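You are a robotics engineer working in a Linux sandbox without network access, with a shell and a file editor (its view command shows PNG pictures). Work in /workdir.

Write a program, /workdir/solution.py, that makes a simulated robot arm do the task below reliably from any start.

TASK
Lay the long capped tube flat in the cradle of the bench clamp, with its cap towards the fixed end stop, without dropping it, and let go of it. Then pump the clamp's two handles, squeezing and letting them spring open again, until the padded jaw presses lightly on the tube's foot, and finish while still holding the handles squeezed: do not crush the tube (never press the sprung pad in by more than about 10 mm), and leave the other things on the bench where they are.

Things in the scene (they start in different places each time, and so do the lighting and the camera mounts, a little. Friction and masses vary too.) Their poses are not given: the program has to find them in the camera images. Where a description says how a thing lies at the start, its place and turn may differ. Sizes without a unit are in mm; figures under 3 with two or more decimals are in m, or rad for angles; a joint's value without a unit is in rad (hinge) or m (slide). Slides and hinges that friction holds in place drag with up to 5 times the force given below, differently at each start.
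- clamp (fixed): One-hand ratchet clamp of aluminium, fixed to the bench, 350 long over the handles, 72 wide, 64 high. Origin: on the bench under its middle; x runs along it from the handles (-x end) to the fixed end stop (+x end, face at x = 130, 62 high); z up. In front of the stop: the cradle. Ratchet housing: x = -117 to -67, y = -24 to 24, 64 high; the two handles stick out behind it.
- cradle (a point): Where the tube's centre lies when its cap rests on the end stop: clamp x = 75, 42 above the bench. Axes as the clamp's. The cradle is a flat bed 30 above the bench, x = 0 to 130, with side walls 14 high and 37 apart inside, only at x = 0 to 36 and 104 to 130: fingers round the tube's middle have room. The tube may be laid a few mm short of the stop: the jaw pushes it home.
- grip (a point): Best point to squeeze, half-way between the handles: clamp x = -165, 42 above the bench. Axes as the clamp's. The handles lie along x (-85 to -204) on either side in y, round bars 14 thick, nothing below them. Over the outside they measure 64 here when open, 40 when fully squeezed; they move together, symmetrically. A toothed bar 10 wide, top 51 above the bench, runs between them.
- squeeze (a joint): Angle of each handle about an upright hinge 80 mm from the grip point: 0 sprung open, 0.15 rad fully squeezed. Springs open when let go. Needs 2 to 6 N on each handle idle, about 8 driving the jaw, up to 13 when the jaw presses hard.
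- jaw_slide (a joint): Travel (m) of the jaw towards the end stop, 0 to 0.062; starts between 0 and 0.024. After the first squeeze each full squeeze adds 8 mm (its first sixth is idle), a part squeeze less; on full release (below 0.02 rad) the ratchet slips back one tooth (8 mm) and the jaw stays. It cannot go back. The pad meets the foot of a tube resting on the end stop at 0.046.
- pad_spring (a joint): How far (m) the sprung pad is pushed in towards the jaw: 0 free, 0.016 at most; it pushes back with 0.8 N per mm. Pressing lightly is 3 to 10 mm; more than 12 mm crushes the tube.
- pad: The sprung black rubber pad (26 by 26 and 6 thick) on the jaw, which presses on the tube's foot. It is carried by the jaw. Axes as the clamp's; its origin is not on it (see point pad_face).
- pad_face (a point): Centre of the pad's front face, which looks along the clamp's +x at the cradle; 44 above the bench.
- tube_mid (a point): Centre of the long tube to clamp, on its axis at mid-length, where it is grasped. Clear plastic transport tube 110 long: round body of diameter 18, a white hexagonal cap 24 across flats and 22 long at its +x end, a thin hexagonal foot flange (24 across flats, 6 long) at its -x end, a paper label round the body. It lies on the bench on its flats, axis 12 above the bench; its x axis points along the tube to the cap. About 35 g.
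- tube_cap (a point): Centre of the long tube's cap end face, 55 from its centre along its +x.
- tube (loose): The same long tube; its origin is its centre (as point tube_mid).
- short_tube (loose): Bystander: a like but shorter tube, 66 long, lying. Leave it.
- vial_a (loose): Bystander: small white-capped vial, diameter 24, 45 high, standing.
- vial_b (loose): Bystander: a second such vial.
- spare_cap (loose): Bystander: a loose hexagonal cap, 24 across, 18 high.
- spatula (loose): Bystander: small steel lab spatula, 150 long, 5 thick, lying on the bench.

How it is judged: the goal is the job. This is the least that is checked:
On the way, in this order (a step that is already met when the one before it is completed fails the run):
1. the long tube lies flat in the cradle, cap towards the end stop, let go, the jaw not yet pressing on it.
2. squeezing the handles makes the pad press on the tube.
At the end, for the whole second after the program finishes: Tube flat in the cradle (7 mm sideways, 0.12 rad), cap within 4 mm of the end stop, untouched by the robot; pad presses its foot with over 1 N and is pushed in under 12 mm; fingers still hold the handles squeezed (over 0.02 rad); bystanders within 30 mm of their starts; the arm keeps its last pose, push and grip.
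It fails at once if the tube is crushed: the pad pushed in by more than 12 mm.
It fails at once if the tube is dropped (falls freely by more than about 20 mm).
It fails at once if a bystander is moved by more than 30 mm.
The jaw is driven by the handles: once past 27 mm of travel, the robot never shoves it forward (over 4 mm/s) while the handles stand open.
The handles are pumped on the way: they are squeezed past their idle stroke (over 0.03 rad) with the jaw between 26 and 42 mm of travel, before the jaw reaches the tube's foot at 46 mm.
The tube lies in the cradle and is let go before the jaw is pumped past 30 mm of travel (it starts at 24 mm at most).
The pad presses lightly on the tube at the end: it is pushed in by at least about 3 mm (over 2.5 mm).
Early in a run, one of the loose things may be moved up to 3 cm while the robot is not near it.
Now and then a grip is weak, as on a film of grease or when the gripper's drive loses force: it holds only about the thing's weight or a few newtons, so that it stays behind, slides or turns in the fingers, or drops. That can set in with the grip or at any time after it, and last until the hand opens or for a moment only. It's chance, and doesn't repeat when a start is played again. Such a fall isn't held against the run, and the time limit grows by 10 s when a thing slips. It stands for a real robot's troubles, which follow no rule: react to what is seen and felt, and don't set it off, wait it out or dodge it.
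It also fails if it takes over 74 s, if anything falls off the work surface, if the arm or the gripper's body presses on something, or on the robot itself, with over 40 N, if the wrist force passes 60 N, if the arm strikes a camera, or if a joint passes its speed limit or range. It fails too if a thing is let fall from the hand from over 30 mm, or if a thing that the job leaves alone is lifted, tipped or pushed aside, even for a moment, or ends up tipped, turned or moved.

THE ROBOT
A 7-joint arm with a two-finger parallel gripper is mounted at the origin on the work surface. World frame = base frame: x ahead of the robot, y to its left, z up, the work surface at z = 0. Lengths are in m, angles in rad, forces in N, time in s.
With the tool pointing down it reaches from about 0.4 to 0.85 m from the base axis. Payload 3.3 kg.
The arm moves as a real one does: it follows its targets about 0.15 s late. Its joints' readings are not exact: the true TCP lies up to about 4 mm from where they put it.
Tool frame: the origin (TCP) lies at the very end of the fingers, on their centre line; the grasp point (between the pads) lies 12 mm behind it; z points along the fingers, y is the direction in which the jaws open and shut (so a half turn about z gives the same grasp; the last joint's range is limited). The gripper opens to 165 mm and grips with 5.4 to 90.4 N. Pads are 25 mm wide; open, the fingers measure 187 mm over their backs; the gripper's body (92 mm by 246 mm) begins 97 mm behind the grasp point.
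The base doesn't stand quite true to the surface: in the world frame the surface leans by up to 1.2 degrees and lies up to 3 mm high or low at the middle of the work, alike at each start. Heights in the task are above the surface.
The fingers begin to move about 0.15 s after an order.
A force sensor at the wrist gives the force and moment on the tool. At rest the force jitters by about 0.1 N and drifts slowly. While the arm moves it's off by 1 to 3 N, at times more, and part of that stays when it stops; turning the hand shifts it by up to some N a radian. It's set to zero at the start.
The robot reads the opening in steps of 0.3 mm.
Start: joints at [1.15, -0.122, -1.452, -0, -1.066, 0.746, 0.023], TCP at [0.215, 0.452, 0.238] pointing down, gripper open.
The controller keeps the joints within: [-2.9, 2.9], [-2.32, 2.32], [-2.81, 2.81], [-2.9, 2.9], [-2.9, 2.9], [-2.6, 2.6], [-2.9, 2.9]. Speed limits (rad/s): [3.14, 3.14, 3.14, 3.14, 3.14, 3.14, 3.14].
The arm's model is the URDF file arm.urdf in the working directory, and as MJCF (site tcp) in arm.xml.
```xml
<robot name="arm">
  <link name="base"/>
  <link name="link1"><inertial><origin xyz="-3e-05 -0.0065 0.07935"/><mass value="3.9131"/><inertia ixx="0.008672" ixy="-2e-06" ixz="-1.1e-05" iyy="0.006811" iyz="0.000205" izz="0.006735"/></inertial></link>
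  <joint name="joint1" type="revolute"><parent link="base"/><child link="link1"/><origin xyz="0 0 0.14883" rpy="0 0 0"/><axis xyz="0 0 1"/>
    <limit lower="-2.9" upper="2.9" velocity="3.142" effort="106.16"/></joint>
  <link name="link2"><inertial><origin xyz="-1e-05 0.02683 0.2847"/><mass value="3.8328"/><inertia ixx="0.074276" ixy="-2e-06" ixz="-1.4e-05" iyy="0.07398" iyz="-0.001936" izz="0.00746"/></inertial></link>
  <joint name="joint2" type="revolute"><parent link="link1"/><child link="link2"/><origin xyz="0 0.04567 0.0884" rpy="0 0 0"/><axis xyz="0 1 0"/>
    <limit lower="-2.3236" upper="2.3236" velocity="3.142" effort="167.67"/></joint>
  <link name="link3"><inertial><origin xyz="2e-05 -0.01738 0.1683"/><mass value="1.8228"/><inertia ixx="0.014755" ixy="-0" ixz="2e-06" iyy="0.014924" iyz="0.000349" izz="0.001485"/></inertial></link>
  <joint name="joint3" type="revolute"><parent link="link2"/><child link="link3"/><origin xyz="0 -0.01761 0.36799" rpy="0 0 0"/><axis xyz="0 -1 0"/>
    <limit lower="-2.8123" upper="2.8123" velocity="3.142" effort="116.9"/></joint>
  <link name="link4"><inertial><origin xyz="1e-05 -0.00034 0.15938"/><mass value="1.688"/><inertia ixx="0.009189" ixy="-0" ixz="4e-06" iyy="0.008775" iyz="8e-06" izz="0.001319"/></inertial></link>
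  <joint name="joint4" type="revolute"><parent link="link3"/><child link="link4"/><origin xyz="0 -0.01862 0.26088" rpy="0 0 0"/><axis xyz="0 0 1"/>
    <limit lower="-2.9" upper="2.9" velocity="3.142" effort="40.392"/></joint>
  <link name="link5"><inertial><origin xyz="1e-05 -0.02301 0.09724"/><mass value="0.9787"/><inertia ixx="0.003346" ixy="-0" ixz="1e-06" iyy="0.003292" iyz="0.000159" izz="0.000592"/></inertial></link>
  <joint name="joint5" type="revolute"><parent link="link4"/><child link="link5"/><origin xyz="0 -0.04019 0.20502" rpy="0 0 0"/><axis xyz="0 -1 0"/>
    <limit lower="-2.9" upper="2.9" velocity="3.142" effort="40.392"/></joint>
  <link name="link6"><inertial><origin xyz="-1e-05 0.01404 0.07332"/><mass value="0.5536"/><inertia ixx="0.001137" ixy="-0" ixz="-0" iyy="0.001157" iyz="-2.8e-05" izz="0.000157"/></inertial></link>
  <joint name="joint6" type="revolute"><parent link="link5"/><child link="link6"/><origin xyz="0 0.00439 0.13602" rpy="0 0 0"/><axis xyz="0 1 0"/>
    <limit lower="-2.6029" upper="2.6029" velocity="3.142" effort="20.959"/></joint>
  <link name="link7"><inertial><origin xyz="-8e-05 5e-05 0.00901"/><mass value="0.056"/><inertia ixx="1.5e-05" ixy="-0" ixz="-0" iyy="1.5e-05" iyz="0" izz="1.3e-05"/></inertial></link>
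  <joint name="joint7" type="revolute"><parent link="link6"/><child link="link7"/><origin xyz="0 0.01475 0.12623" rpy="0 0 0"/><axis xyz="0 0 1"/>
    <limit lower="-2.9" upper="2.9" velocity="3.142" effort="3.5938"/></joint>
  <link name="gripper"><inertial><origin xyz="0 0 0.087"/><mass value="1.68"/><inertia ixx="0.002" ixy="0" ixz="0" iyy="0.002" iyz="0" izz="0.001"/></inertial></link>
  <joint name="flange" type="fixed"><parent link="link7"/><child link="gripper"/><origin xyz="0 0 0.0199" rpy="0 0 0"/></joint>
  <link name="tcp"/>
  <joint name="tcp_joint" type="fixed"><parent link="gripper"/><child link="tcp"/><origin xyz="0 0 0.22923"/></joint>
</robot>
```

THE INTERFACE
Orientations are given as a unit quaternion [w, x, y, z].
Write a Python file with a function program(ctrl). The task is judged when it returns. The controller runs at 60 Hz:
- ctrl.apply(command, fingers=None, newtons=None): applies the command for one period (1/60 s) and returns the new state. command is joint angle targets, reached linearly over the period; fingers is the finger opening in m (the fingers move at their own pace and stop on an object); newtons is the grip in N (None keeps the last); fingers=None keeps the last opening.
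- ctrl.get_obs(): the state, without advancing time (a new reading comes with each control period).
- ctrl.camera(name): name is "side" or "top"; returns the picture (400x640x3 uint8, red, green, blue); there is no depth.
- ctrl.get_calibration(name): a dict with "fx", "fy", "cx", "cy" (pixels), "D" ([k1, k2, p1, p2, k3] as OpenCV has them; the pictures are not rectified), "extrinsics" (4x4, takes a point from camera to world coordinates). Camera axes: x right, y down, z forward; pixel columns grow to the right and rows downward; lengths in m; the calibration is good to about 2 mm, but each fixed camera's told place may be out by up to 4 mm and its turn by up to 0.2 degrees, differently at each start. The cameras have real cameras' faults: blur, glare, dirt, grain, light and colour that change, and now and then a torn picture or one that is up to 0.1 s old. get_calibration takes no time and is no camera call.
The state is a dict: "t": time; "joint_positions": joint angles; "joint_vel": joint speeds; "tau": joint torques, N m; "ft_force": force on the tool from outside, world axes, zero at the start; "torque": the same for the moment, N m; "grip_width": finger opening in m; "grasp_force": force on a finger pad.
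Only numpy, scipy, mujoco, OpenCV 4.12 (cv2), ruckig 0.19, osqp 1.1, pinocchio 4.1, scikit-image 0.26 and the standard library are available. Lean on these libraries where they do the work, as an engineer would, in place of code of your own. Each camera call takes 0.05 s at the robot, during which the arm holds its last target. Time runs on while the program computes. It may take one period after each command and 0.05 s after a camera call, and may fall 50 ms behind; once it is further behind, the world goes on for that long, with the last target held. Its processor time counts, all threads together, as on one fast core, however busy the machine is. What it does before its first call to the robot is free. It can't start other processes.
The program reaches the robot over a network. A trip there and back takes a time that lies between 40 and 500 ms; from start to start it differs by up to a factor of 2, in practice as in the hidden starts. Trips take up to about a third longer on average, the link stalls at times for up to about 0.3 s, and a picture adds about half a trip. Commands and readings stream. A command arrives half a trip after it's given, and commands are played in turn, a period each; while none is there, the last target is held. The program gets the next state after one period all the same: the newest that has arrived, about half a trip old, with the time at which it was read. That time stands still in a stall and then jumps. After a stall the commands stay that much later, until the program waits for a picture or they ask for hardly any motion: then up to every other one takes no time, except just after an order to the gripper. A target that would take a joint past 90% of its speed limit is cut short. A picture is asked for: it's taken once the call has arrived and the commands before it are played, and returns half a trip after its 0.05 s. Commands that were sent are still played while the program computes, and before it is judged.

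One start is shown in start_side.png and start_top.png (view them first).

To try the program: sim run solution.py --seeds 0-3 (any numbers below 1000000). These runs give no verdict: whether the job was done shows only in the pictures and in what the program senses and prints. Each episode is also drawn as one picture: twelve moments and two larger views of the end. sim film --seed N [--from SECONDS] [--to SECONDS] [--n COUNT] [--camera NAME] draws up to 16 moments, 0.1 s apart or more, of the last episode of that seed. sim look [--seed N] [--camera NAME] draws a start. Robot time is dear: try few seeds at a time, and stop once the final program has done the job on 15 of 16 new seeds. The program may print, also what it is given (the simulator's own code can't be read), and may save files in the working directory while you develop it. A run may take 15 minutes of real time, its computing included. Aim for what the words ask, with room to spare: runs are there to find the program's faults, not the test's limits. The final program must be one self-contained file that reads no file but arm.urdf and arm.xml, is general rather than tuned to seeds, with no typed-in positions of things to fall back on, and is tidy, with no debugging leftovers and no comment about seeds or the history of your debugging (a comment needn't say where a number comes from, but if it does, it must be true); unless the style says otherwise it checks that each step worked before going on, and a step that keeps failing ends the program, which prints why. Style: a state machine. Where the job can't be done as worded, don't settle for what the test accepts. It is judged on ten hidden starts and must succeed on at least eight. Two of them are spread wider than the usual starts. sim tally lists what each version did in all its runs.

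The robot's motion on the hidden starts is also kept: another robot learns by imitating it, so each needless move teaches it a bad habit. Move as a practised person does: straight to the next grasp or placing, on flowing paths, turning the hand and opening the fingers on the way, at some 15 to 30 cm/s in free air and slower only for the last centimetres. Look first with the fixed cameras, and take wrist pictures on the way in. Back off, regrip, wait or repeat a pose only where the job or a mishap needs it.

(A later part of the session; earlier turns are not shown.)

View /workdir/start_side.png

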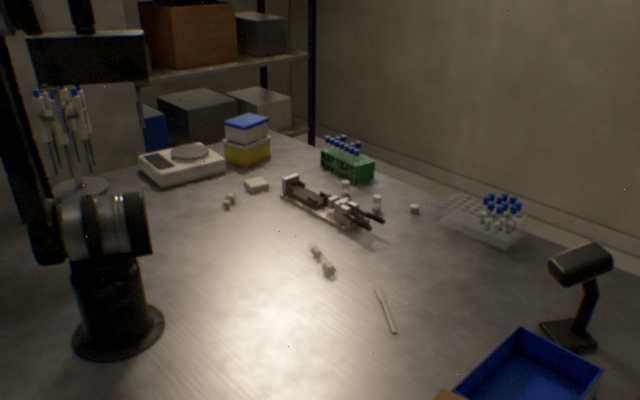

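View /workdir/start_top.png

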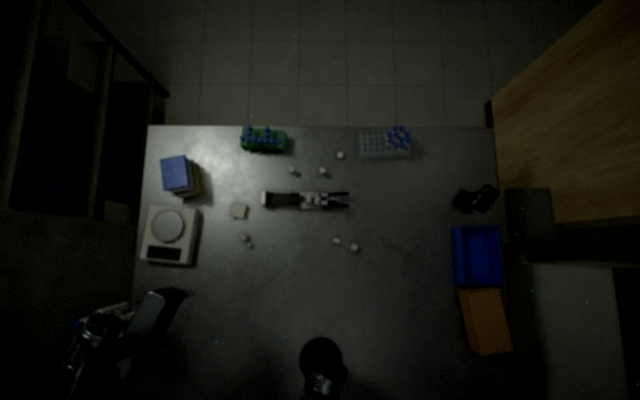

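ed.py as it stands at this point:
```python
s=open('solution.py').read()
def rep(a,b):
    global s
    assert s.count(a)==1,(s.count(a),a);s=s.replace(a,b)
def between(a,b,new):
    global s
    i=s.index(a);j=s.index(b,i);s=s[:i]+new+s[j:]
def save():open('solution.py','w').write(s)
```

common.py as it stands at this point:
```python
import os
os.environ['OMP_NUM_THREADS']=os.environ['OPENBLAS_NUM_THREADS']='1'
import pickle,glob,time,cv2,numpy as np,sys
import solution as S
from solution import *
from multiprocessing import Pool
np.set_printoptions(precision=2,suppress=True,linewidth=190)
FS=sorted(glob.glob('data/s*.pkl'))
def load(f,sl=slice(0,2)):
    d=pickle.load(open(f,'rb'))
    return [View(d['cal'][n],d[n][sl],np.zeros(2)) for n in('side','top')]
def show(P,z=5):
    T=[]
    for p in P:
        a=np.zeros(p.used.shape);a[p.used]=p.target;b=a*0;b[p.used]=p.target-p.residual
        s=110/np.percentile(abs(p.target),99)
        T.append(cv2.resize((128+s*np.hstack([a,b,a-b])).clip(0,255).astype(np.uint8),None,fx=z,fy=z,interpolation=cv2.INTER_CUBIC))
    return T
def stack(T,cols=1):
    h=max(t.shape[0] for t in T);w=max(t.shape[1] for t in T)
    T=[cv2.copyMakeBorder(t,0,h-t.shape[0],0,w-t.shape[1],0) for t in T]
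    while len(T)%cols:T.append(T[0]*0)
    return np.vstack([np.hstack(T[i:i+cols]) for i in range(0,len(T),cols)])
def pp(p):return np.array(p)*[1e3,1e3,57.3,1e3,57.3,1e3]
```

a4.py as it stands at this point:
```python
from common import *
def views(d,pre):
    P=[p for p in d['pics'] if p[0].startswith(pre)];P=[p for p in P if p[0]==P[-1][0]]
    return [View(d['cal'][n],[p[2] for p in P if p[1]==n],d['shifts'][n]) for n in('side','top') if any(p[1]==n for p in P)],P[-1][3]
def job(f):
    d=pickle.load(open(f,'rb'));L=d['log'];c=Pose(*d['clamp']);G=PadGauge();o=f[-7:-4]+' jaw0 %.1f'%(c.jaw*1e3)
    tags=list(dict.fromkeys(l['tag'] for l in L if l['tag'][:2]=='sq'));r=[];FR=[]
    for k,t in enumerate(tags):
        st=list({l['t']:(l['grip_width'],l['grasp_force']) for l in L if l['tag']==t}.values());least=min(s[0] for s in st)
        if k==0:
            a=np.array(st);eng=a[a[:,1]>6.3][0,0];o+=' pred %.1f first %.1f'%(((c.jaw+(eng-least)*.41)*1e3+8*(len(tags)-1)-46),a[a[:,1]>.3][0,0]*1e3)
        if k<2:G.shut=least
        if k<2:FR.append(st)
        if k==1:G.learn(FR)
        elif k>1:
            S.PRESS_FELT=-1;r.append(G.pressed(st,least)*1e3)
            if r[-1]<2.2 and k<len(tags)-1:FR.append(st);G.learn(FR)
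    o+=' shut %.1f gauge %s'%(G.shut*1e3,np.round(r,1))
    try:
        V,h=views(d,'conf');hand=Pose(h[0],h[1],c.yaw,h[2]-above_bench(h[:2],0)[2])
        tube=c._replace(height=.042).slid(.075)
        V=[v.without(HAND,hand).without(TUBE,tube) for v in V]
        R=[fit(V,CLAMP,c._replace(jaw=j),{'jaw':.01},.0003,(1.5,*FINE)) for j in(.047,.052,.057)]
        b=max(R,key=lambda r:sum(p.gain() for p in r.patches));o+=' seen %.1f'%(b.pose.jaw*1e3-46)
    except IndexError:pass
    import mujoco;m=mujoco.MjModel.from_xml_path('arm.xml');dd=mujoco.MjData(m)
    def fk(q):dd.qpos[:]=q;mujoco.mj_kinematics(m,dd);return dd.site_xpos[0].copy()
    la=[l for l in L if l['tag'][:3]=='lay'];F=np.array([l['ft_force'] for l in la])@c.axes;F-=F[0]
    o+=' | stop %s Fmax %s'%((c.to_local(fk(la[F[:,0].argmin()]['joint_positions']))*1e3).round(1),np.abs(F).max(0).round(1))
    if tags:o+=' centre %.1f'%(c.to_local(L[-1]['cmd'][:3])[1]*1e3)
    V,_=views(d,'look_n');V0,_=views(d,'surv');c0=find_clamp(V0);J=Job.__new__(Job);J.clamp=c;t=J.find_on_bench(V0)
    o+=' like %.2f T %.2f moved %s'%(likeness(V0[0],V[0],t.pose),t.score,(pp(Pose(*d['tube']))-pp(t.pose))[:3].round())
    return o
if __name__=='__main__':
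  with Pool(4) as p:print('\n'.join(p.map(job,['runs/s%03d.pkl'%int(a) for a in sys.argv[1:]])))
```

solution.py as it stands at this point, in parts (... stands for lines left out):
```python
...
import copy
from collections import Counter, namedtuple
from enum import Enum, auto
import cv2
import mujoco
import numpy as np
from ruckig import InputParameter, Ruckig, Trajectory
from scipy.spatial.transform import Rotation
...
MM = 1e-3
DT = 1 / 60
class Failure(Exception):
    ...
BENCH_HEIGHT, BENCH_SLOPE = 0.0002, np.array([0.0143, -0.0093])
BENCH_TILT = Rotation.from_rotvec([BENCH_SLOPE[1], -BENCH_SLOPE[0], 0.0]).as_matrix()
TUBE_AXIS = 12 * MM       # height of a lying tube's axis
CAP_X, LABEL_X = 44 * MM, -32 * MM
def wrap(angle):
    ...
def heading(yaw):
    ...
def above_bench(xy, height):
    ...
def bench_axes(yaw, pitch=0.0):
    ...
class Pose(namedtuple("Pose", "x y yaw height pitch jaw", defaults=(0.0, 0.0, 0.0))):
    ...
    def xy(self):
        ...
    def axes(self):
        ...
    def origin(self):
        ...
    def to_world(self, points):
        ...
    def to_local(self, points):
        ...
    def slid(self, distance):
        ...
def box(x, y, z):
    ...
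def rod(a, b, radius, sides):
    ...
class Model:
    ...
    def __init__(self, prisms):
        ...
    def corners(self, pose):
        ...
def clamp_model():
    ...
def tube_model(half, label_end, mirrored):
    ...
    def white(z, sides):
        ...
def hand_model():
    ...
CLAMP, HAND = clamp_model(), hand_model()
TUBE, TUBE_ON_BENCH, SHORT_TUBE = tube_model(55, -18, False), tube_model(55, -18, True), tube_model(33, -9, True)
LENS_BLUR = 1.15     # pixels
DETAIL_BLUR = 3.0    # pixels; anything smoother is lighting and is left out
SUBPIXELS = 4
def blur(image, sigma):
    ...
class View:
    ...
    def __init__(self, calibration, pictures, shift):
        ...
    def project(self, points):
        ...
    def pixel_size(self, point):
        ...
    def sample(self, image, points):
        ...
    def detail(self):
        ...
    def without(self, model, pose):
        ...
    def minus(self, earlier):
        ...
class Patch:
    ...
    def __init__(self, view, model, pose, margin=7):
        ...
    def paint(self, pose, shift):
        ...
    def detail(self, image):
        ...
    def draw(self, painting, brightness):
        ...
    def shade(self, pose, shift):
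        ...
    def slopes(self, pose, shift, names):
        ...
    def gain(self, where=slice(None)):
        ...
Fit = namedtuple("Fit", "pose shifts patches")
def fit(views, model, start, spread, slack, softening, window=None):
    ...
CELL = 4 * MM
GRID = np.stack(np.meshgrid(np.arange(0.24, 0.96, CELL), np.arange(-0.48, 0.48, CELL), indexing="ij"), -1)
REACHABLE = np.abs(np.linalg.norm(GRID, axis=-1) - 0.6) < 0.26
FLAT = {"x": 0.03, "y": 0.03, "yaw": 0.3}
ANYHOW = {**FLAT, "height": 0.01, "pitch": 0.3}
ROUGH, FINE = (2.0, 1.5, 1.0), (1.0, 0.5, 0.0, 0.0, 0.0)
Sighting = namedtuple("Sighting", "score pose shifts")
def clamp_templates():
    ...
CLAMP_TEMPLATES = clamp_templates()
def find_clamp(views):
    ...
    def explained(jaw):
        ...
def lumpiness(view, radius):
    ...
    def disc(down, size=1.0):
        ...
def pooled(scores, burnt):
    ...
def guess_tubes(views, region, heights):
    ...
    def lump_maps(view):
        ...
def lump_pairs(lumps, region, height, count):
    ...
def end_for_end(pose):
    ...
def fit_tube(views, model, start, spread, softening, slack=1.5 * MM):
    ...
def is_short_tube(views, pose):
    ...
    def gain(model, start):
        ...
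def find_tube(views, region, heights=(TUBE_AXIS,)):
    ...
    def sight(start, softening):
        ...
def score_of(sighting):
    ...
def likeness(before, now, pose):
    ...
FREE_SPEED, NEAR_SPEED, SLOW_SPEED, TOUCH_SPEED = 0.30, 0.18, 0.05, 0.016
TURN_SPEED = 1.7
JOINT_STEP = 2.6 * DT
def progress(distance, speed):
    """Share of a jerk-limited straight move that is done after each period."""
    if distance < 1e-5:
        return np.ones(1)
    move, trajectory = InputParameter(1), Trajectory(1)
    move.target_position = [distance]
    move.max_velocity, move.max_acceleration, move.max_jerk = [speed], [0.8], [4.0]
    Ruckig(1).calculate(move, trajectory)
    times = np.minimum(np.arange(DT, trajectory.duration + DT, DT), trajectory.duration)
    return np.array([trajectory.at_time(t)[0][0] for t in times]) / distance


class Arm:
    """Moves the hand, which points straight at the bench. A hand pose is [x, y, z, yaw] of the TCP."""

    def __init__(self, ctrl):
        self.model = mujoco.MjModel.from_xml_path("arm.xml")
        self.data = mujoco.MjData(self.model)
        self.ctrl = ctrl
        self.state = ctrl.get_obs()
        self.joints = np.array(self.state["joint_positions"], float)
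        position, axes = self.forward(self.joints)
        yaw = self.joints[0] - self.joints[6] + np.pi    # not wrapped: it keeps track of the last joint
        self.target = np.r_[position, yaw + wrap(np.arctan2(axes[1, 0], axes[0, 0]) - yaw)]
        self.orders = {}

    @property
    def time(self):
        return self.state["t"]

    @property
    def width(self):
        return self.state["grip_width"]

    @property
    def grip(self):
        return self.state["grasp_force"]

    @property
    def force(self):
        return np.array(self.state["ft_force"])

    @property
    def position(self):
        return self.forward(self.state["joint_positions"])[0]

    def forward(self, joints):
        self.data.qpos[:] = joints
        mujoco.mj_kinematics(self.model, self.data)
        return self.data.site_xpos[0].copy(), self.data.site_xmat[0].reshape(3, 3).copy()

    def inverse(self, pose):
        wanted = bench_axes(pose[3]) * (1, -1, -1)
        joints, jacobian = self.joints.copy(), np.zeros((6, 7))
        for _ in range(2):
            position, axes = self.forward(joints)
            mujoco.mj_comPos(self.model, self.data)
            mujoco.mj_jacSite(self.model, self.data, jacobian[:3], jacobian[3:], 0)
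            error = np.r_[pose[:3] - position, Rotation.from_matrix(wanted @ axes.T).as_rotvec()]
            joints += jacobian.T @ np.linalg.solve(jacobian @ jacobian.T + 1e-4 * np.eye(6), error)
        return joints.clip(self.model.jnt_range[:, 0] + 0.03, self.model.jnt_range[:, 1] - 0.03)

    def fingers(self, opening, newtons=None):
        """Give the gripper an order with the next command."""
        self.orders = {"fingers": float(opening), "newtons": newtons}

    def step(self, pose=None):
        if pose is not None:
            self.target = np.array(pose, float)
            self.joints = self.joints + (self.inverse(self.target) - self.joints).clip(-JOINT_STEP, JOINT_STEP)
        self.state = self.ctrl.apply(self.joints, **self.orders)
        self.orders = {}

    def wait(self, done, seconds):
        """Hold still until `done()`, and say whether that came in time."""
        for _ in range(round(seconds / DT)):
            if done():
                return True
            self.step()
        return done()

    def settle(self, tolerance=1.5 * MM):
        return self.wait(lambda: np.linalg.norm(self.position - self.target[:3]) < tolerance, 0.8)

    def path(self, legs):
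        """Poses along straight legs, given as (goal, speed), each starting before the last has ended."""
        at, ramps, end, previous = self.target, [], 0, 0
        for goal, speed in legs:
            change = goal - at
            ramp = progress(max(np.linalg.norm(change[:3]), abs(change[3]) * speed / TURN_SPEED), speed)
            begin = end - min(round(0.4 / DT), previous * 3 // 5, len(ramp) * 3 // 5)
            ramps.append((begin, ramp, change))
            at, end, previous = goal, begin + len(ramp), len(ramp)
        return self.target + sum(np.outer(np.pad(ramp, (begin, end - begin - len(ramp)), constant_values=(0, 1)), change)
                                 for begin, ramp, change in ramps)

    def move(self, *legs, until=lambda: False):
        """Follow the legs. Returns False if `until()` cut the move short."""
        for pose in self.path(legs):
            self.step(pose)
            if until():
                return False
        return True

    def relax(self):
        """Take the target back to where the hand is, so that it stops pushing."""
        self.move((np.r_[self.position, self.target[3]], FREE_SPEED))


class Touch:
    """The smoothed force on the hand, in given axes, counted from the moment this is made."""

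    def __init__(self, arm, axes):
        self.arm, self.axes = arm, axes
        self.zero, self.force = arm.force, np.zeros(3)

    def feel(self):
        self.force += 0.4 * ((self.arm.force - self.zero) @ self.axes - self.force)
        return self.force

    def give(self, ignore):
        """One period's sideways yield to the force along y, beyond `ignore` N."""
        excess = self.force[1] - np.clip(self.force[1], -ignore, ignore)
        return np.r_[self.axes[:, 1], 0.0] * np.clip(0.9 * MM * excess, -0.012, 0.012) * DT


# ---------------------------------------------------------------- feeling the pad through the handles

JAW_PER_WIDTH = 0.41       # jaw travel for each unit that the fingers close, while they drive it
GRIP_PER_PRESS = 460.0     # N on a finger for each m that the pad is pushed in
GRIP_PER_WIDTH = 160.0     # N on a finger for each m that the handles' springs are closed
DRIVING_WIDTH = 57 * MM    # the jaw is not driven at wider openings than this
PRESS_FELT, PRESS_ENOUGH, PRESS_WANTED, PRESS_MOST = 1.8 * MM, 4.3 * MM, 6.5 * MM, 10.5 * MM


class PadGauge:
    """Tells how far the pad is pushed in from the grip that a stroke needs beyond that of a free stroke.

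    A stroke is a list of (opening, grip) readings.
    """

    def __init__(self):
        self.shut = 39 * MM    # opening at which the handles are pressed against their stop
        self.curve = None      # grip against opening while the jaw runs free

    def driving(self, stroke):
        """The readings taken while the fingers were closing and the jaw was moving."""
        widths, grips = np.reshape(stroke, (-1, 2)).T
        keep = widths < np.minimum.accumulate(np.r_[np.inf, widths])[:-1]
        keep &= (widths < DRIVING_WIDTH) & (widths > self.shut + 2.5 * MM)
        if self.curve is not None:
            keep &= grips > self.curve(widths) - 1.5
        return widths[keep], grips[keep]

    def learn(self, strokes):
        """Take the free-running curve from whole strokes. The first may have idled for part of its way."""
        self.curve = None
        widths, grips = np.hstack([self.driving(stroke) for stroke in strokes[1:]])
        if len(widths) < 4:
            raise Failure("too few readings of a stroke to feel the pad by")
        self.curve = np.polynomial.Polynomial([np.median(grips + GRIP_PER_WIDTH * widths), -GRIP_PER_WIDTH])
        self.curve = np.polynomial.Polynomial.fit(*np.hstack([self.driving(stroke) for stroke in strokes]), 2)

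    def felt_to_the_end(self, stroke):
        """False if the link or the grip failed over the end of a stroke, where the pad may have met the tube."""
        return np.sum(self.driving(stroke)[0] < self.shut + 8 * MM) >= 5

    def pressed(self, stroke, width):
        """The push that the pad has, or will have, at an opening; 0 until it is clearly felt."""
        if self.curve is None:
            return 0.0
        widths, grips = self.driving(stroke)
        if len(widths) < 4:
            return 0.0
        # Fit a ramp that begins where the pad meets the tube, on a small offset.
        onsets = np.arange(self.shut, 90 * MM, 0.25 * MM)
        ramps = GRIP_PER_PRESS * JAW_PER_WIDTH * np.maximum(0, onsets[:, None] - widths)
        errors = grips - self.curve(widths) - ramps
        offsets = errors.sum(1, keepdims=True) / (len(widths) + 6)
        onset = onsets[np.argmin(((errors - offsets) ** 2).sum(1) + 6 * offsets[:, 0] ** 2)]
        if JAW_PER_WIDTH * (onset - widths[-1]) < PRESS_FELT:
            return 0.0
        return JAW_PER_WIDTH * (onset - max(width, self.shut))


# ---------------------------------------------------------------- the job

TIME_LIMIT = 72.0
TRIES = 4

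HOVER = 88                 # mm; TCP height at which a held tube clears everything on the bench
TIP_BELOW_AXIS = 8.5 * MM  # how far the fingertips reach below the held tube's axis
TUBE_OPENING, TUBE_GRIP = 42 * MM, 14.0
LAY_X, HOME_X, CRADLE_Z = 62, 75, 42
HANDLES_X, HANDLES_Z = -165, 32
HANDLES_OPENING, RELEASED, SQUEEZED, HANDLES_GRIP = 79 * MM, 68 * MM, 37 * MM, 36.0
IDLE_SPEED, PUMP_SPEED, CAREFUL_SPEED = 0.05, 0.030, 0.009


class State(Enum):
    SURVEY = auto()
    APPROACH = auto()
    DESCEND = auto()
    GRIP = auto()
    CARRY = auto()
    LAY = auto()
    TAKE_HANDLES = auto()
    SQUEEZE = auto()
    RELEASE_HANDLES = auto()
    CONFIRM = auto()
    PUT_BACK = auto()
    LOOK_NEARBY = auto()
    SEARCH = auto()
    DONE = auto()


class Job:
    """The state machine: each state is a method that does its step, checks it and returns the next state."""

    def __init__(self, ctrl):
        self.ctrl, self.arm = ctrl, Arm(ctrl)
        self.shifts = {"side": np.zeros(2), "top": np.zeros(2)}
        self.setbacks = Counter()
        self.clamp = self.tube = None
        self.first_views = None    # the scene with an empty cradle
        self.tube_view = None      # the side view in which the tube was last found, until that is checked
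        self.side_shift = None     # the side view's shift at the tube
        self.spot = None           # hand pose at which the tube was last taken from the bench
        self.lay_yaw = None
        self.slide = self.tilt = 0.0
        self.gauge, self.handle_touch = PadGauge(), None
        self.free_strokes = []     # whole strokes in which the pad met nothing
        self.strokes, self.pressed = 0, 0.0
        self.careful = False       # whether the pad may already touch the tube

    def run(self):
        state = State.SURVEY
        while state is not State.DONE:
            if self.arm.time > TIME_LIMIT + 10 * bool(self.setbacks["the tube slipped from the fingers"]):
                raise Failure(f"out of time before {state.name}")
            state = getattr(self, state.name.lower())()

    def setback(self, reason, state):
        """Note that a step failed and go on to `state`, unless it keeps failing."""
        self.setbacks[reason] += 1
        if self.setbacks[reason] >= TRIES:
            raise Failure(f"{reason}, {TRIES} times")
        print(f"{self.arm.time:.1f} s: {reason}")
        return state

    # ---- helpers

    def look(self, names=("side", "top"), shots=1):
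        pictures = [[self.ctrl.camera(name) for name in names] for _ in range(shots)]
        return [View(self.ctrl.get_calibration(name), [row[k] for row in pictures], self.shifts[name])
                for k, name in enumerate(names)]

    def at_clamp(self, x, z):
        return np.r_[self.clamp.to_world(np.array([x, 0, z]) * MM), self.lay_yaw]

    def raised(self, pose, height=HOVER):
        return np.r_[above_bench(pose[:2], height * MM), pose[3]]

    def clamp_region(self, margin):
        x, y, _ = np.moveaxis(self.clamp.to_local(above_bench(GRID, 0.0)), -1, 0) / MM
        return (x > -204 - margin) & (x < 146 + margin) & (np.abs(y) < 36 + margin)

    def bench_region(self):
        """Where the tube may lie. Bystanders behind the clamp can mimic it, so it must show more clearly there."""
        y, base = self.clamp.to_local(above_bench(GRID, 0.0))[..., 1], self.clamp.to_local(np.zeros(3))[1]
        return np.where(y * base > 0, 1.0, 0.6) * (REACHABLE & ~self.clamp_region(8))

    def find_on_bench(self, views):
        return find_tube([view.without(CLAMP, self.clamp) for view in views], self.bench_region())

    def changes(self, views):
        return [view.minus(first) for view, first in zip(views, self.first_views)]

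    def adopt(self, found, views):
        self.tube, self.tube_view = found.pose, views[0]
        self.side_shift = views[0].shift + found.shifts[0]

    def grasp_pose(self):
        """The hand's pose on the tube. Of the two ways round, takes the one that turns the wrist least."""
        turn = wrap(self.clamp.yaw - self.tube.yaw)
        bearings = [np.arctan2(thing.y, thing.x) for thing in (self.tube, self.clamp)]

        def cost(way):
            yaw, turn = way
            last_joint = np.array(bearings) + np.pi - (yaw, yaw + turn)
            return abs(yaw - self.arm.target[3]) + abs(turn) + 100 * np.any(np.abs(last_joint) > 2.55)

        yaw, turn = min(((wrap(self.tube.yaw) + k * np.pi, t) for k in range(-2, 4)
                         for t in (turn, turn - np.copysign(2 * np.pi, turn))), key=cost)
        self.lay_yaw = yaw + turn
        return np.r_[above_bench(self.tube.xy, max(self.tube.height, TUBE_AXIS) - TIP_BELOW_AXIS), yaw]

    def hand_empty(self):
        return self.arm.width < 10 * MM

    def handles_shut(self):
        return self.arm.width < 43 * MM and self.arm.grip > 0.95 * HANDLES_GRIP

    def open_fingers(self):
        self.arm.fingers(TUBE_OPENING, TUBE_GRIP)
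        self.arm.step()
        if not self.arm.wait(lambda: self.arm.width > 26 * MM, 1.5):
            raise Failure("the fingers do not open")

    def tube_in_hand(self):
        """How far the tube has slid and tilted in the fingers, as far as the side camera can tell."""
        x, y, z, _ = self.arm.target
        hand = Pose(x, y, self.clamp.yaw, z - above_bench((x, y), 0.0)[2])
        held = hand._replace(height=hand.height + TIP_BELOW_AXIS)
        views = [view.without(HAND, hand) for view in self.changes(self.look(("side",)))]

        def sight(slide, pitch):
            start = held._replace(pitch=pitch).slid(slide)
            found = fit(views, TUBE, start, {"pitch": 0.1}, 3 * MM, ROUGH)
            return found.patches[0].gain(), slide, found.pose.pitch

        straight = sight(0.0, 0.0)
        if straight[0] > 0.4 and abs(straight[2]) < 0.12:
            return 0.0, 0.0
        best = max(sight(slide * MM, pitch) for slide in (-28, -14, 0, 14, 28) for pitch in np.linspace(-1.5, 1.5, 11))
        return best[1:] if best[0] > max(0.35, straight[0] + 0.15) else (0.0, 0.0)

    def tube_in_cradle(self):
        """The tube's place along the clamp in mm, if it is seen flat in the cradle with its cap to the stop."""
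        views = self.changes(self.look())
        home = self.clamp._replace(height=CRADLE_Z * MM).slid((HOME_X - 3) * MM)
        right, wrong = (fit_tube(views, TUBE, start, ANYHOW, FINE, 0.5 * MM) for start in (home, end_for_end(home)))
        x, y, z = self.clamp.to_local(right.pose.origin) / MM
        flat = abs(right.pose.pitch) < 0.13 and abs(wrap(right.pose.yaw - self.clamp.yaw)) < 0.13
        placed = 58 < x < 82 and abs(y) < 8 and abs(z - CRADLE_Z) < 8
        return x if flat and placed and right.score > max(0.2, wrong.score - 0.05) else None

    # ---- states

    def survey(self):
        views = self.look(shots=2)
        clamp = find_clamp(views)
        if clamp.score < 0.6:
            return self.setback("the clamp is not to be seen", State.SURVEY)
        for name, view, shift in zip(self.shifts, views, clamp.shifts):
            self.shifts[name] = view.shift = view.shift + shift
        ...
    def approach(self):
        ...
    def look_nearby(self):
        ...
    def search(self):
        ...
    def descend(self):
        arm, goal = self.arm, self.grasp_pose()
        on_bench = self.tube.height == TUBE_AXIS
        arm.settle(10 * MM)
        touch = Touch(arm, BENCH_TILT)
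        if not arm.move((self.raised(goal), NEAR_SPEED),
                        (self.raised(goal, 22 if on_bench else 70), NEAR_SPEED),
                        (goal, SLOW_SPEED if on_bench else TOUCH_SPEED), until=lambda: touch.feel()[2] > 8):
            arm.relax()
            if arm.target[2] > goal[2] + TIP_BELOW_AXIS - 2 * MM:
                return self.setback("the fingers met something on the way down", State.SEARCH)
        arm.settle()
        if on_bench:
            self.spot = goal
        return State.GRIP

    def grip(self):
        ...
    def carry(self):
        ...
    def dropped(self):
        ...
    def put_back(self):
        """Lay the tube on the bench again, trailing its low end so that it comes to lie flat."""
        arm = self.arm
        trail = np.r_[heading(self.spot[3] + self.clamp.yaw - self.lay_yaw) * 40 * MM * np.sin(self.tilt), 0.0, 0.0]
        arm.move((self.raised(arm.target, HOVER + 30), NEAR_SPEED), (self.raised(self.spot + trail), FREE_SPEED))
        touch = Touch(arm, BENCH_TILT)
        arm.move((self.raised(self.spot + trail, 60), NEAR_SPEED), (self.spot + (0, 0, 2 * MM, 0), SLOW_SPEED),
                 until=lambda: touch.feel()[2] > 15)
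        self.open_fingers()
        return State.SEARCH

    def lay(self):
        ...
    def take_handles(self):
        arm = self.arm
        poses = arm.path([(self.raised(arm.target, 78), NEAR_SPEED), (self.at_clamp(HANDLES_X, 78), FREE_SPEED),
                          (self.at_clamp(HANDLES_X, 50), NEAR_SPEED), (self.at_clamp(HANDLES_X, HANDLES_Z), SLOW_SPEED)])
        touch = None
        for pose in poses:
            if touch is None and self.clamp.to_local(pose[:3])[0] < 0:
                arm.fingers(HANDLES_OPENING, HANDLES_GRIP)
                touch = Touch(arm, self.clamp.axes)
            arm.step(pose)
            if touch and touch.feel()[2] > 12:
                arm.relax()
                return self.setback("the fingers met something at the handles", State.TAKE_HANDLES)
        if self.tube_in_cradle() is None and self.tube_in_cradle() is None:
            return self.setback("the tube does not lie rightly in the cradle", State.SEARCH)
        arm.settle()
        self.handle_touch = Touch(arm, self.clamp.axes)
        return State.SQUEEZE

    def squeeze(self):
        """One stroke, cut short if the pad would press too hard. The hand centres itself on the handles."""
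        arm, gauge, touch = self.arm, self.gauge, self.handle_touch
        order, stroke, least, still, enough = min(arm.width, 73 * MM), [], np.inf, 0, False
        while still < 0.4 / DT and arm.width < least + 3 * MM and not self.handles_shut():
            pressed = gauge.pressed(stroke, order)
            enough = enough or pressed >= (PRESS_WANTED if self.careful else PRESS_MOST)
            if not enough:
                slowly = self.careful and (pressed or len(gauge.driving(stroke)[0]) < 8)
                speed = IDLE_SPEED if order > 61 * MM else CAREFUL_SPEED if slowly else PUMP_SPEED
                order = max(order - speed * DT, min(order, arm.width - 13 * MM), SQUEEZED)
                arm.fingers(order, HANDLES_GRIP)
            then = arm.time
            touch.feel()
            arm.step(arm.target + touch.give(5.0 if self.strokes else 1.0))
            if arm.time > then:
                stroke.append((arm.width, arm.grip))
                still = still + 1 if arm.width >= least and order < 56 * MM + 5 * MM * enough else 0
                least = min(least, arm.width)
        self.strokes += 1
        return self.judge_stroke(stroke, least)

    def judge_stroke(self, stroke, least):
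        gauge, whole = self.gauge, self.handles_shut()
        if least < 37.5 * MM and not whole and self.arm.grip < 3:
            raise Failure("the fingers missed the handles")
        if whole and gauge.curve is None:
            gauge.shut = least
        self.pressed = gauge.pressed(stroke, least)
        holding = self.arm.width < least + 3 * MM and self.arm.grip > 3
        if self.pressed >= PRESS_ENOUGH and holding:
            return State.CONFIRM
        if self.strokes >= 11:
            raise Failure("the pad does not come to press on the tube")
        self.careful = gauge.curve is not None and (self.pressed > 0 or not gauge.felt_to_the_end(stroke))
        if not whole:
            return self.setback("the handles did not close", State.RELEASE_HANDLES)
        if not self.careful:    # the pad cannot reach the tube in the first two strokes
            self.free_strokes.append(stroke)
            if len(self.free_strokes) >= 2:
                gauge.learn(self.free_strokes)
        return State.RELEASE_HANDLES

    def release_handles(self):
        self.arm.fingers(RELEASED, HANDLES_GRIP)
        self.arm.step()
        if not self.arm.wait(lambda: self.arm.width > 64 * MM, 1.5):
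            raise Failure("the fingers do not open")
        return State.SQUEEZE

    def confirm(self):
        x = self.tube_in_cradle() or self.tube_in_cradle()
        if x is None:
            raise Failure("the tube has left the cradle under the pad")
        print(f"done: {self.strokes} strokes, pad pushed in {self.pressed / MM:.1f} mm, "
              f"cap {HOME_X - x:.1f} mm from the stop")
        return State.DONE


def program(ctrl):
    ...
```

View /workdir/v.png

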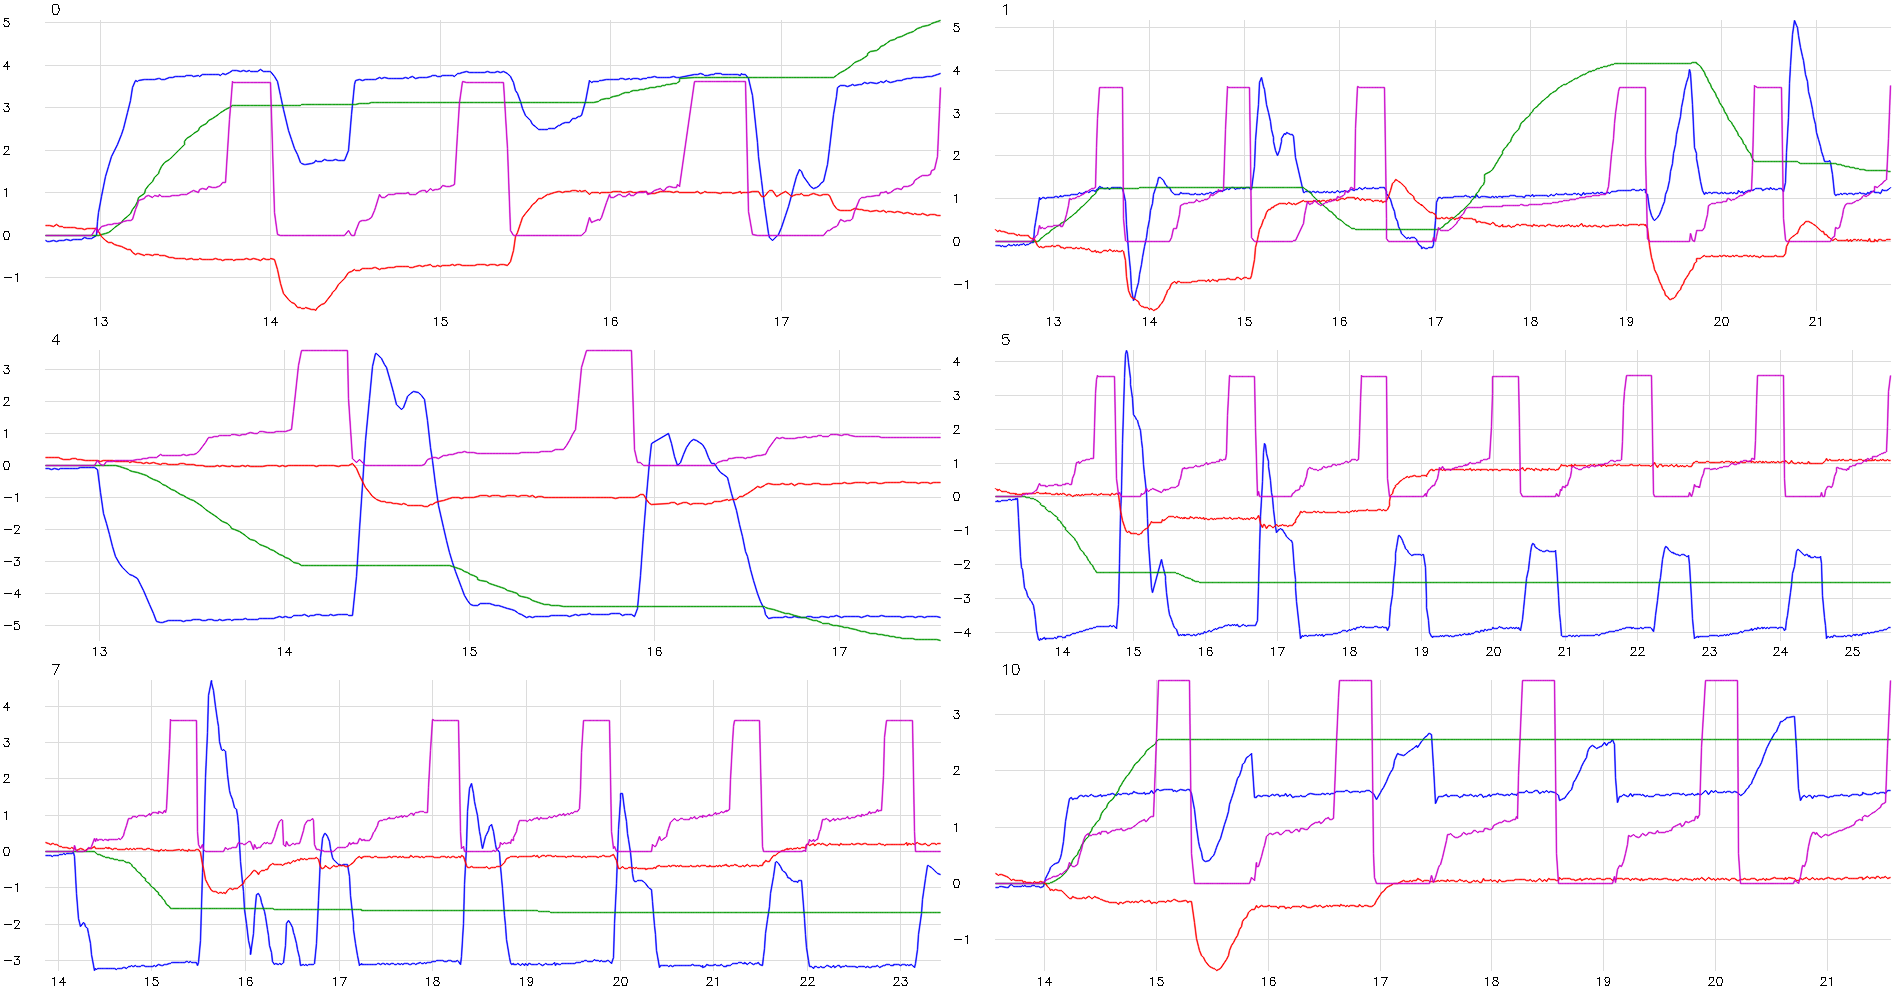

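```bash
cd /workdir; python - <<'E'
from ed import *
rep("GRIP_PER_WIDTH = 160.0     # N on a finger for each m that the handles' springs are closed\n","DRIVING_GRIP = 6.8         # N; the handles idle with less and drive the jaw with more\n")
rep("(widths > self.shut + 2.5 * MM)\n","(widths > self.shut + 2.5 * MM) & (grips > DRIVING_GRIP)\n")
between("    def learn(self, strokes)","    def felt_to",'''    def learn(self, stroke):
        """Add a stroke in which the pad met nothing. There is a curve once such strokes cover it."""
        self.free.append(stroke)
        for _ in range(2):    # the second pass leaves out readings from before the ratchet had caught
            widths, grips = np.hstack([self.driving(stroke) for stroke in self.free])
            if len(self.free) >= 2 and len(widths) >= 12 and np.ptp(widths) > 9 * MM:
                self.curve = np.polynomial.Polynomial.fit(widths, grips, 2)

''')
rep("        self.curve = None      # grip against opening while the jaw runs free\n","        self.free = []         # strokes in which the jaw ran free\n        self.curve = None      # their grip against the opening\n")
rep("        self.free_strokes = []     # whole strokes in which the pad met nothing\n","        self.centre = 0.0          # the handles' middle as the arm feels it: y on the clamp\n")
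between("        if not self.careful:    # the pad","        return State.RELEASE_HANDLES\n\n    def release",'''        if not self.careful:    # the pad cannot reach the tube in the two strokes that the gauge needs
            gauge.learn(stroke)
''')
rep('''            touch.feel()
            arm.step(arm.target + touch.give(5.0 if self.strokes else 1.0))
''','''            if arm.grip > 1.5:
                self.centre += 0.3 * (self.clamp.to_local(arm.position)[1] - self.centre)
            arm.step(self.at_handles(np.clip(0.6 * MM * touch.feel()[1], -3 * MM, 3 * MM)))
''')
rep('''    def raised(self''','''    def at_handles(self, give=0.0):
        return self.at_clamp(HANDLES_X, HANDLES_Z) + np.r_[self.clamp.axes[:, 1], 0.0] * (self.centre + give)

    def raised(self''')
rep("while still < 0.4 / DT and arm.width < least + 3 * MM and not self.handles_shut():","while still < 0.4 / DT and arm.width < least + 3 * MM and not self.handles_shut():")
rep("order, stroke, least, still, enough = min(arm.width, 73 * MM), [], np.inf, 0, False","order, stroke, least, still, enough = RELEASED, [], np.inf, 0, False")
rep("            if arm.time > then:\n","            if arm.time > then and order < 61 * MM:\n")
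rep("arm.width >= least and order < 56 * MM + 5 * MM * enough else 0","arm.width >= least else 0")
rep("arm.width - 13 * MM","arm.width - 15 * MM")
rep("79 * MM, 68 * MM, 37 * MM","80 * MM, 73 * MM, 37 * MM")
rep("= 0.05, 0.030, 0.009","= 0.045, 0.030, 0.009")
between("        self.arm.fingers(RELEASED","        return State.SQUEEZE\n\n    def confirm",'''        """Let the handles spring right open, so that the ratchet slips back a tooth."""
        arm = self.arm
        arm.fingers(RELEASED, HANDLES_GRIP)
        arm.step(self.at_handles())
        if not arm.wait(lambda: arm.width > RELEASED - 3 * MM, 1.5):
            raise Failure("the fingers do not open")
''')
between("        x = self.tube_in_cradle() or","        return State.DONE",'''        if not self.tube_in_cradle():
            raise Failure("the tube has left the cradle under the pad")
        print(f"done: after {self.strokes} strokes the pad is pushed in by {self.pressed / MM:.1f} mm")
''')
rep("self.tube_in_cradle() is None and self.tube_in_cradle() is None","not self.tube_in_cradle()")
between("    def tube_in_cradle","    # ---- states",'''    def tube_in_cradle(self):
        """Whether the tube is seen flat in the cradle with its cap to the stop, in one of two looks."""
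        home = self.clamp._replace(height=CRADLE_Z * MM).slid((HOME_X - 3) * MM)
        for _ in range(2):
            views = self.changes(self.look())
            right, wrong = (fit_tube(views, TUBE, start, ANYHOW, FINE, 0.5 * MM) for start in (home, end_for_end(home)))
            x, y, z = self.clamp.to_local(right.pose.origin) / MM
            flat = abs(right.pose.pitch) < 0.13 and abs(wrap(right.pose.yaw - self.clamp.yaw)) < 0.13
            placed = 55 < x < 83 and abs(y) < 9 and abs(z - CRADLE_Z) < 8
            if flat and placed and right.score > max(0.2, wrong.score - 0.05):
                return True
        return False

''')
save()
s=open('a4.py').read()
s=s.replace("if k<2:FR.append(st)\n        if k==1:G.learn(FR)","if k<2:G.learn(st)").replace("FR.append(st);G.learn(FR)","G.learn(st)")
open('a4.py','w').write(s)
E
cat > a5.py <<'E'
from common import *
from a4 import views
def job(f):
    d=pickle.load(open(f,'rb'));c=Pose(*d['clamp']);V0,_=views(d,'surv');o=f[-7:-4];T=[]
    V,(x,y,z,_)=views(d,'carry')
    hand=Pose(x,y,c.yaw,z-above_bench((x,y),0.)[2]);held=hand._replace(height=hand.height+TIP_BELOW_AXIS)
    W=[V[0].minus(V0[0]).without(HAND,hand)]
    def sight(s,p):
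        F=fit(W,TUBE,held._replace(pitch=p).slid(s),{'pitch':.1},.003,ROUGH);return F.patches[0].gain(),s*1e3,F.pose.pitch,F
    st=sight(0,0);T+=show(st[3].patches,3)
    al=[sight(s*MM,p)[:3] for s in(-28,-14,0,14,28) for p in np.linspace(-1.5,1.5,11)]
    o+=' hand %s sh %s alt %s'%(np.round(st[:3],2),st[3].shifts.ravel().round(1),np.round(max(a for a in al if abs(a[1])>0 or abs(a[2])>.3),2))
    for pre in('take','conf'):
      try:
        V,_=views(d,pre);W=[a.minus(b) for a,b in zip(V,V0)];home=c._replace(height=.042).slid(.072)
        r,w=(fit_tube(W,TUBE,s,ANYHOW,FINE,.0005) for s in(home,end_for_end(home)))
        o+=' | %.2f %.2f %s %.2f %.2f'%(r.score,w.score,(c.to_local(r.pose.origin)*1e3).round(),r.pose.pitch,wrap(r.pose.yaw-c.yaw))
        if pre=='take':T+=show(fit(W,TUBE,home,ANYHOW,.0005,FINE).patches,3)
      except IndexError:pass
    return o,T
with Pool(4) as p:R=p.map(job,['runs/s%03d.pkl'%int(a) for a in sys.argv[1:]])
print('\n'.join(r[0] for r in R));cv2.imwrite('v.png',stack(sum([r[1] for r in R],[]),3))
E
python a5.py 0 1 2 3 4 5 6 7 8 9 10
```

View /workdir/v.png

```text
000 hand [1.14 0.   0.01] sh [-0.4  0.3] alt [  1.01 -14.     0.01] | 0.96 0.70 [75. -3. 37.] -0.01 -0.01 | 0.62 0.60 [75. -3. 36.] -0.02 0.00
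001 hand [ 1.06  0.   -0.01] sh [-1.9  0.6] alt [ 1.08 14.   -0.01] | 0.95 0.66 [75. -3. 35.] -0.01 -0.03 | 0.75 0.62 [76. -2. 35.] -0.01 -0.04
002 hand [0.76 0.   0.  ] sh [-0.  -1.4] alt [ 0.72 14.    0.02] | 0.88 0.53 [73. -4. 44.] 0.00 -0.01 | 0.59 0.50 [72. -4. 44.] 0.03 -0.02
003 hand [ 0.68  0.   -0.05] sh [-0.4  0.2] alt [ 0.69 14.   -0.05] | 0.74 0.56 [73.  1. 43.] 0.01 -0.01 | 0.49 0.48 [73.  1. 42.] -0.01 0.00
004 hand [ 0.56  0.   -0.01] sh [-0.8 -0.1] alt [ 0.59 14.   -0.01] | 0.93 0.70 [72.  5. 44.] -0.01 -0.01 | 0.88 0.67 [72.  4. 44.] 0.00 -0.01
005 hand [ 1.04  0.   -0.04] sh [-1.4 -1.9] alt [ 1.07 14.   -0.04] | 1.06 0.71 [72.  3. 48.] 0.01 -0.02 | 0.73 0.62 [72.  3. 48.] 0.01 -0.02
006 hand [ 0.46  0.   -0.04] sh [-2.5 -0.1] alt [ 0.53 14.   -0.02] | 0.94 0.65 [76.  0. 39.] 0.00 -0.01 | 0.59 0.54 [78.  2. 41.] 0.02 -0.03
007 hand [ 0.4   0.   -0.03] sh [-2.2 -0. ] alt [ 0.44 14.   -0.02] | 0.93 0.63 [74.  5. 45.] 0.01 -0.02
008 hand [1.34 0.   0.01] sh [-0.4 -0.3] alt [  1.27 -14.     0.01] | 1.01 0.71 [73. -1. 40.] -0.01 -0.02
009 hand [0.72 0.   0.03] sh [-3.2 -1.1] alt [ 0.84 14.    0.04] | 0.89 0.67 [73. -4. 37.] 0.00 -0.01 | 0.64 0.64 [73. -4. 38.] 0.01 -0.01
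010 hand [0.8  0.   0.07] sh [-2.  -0.2] alt [ 0.79 14.    0.09] | 0.92 0.62 [73.  1. 38.] 0.00 -0.02 | 0.65 0.57 [73.  1. 39.] -0.00 -0.02
```

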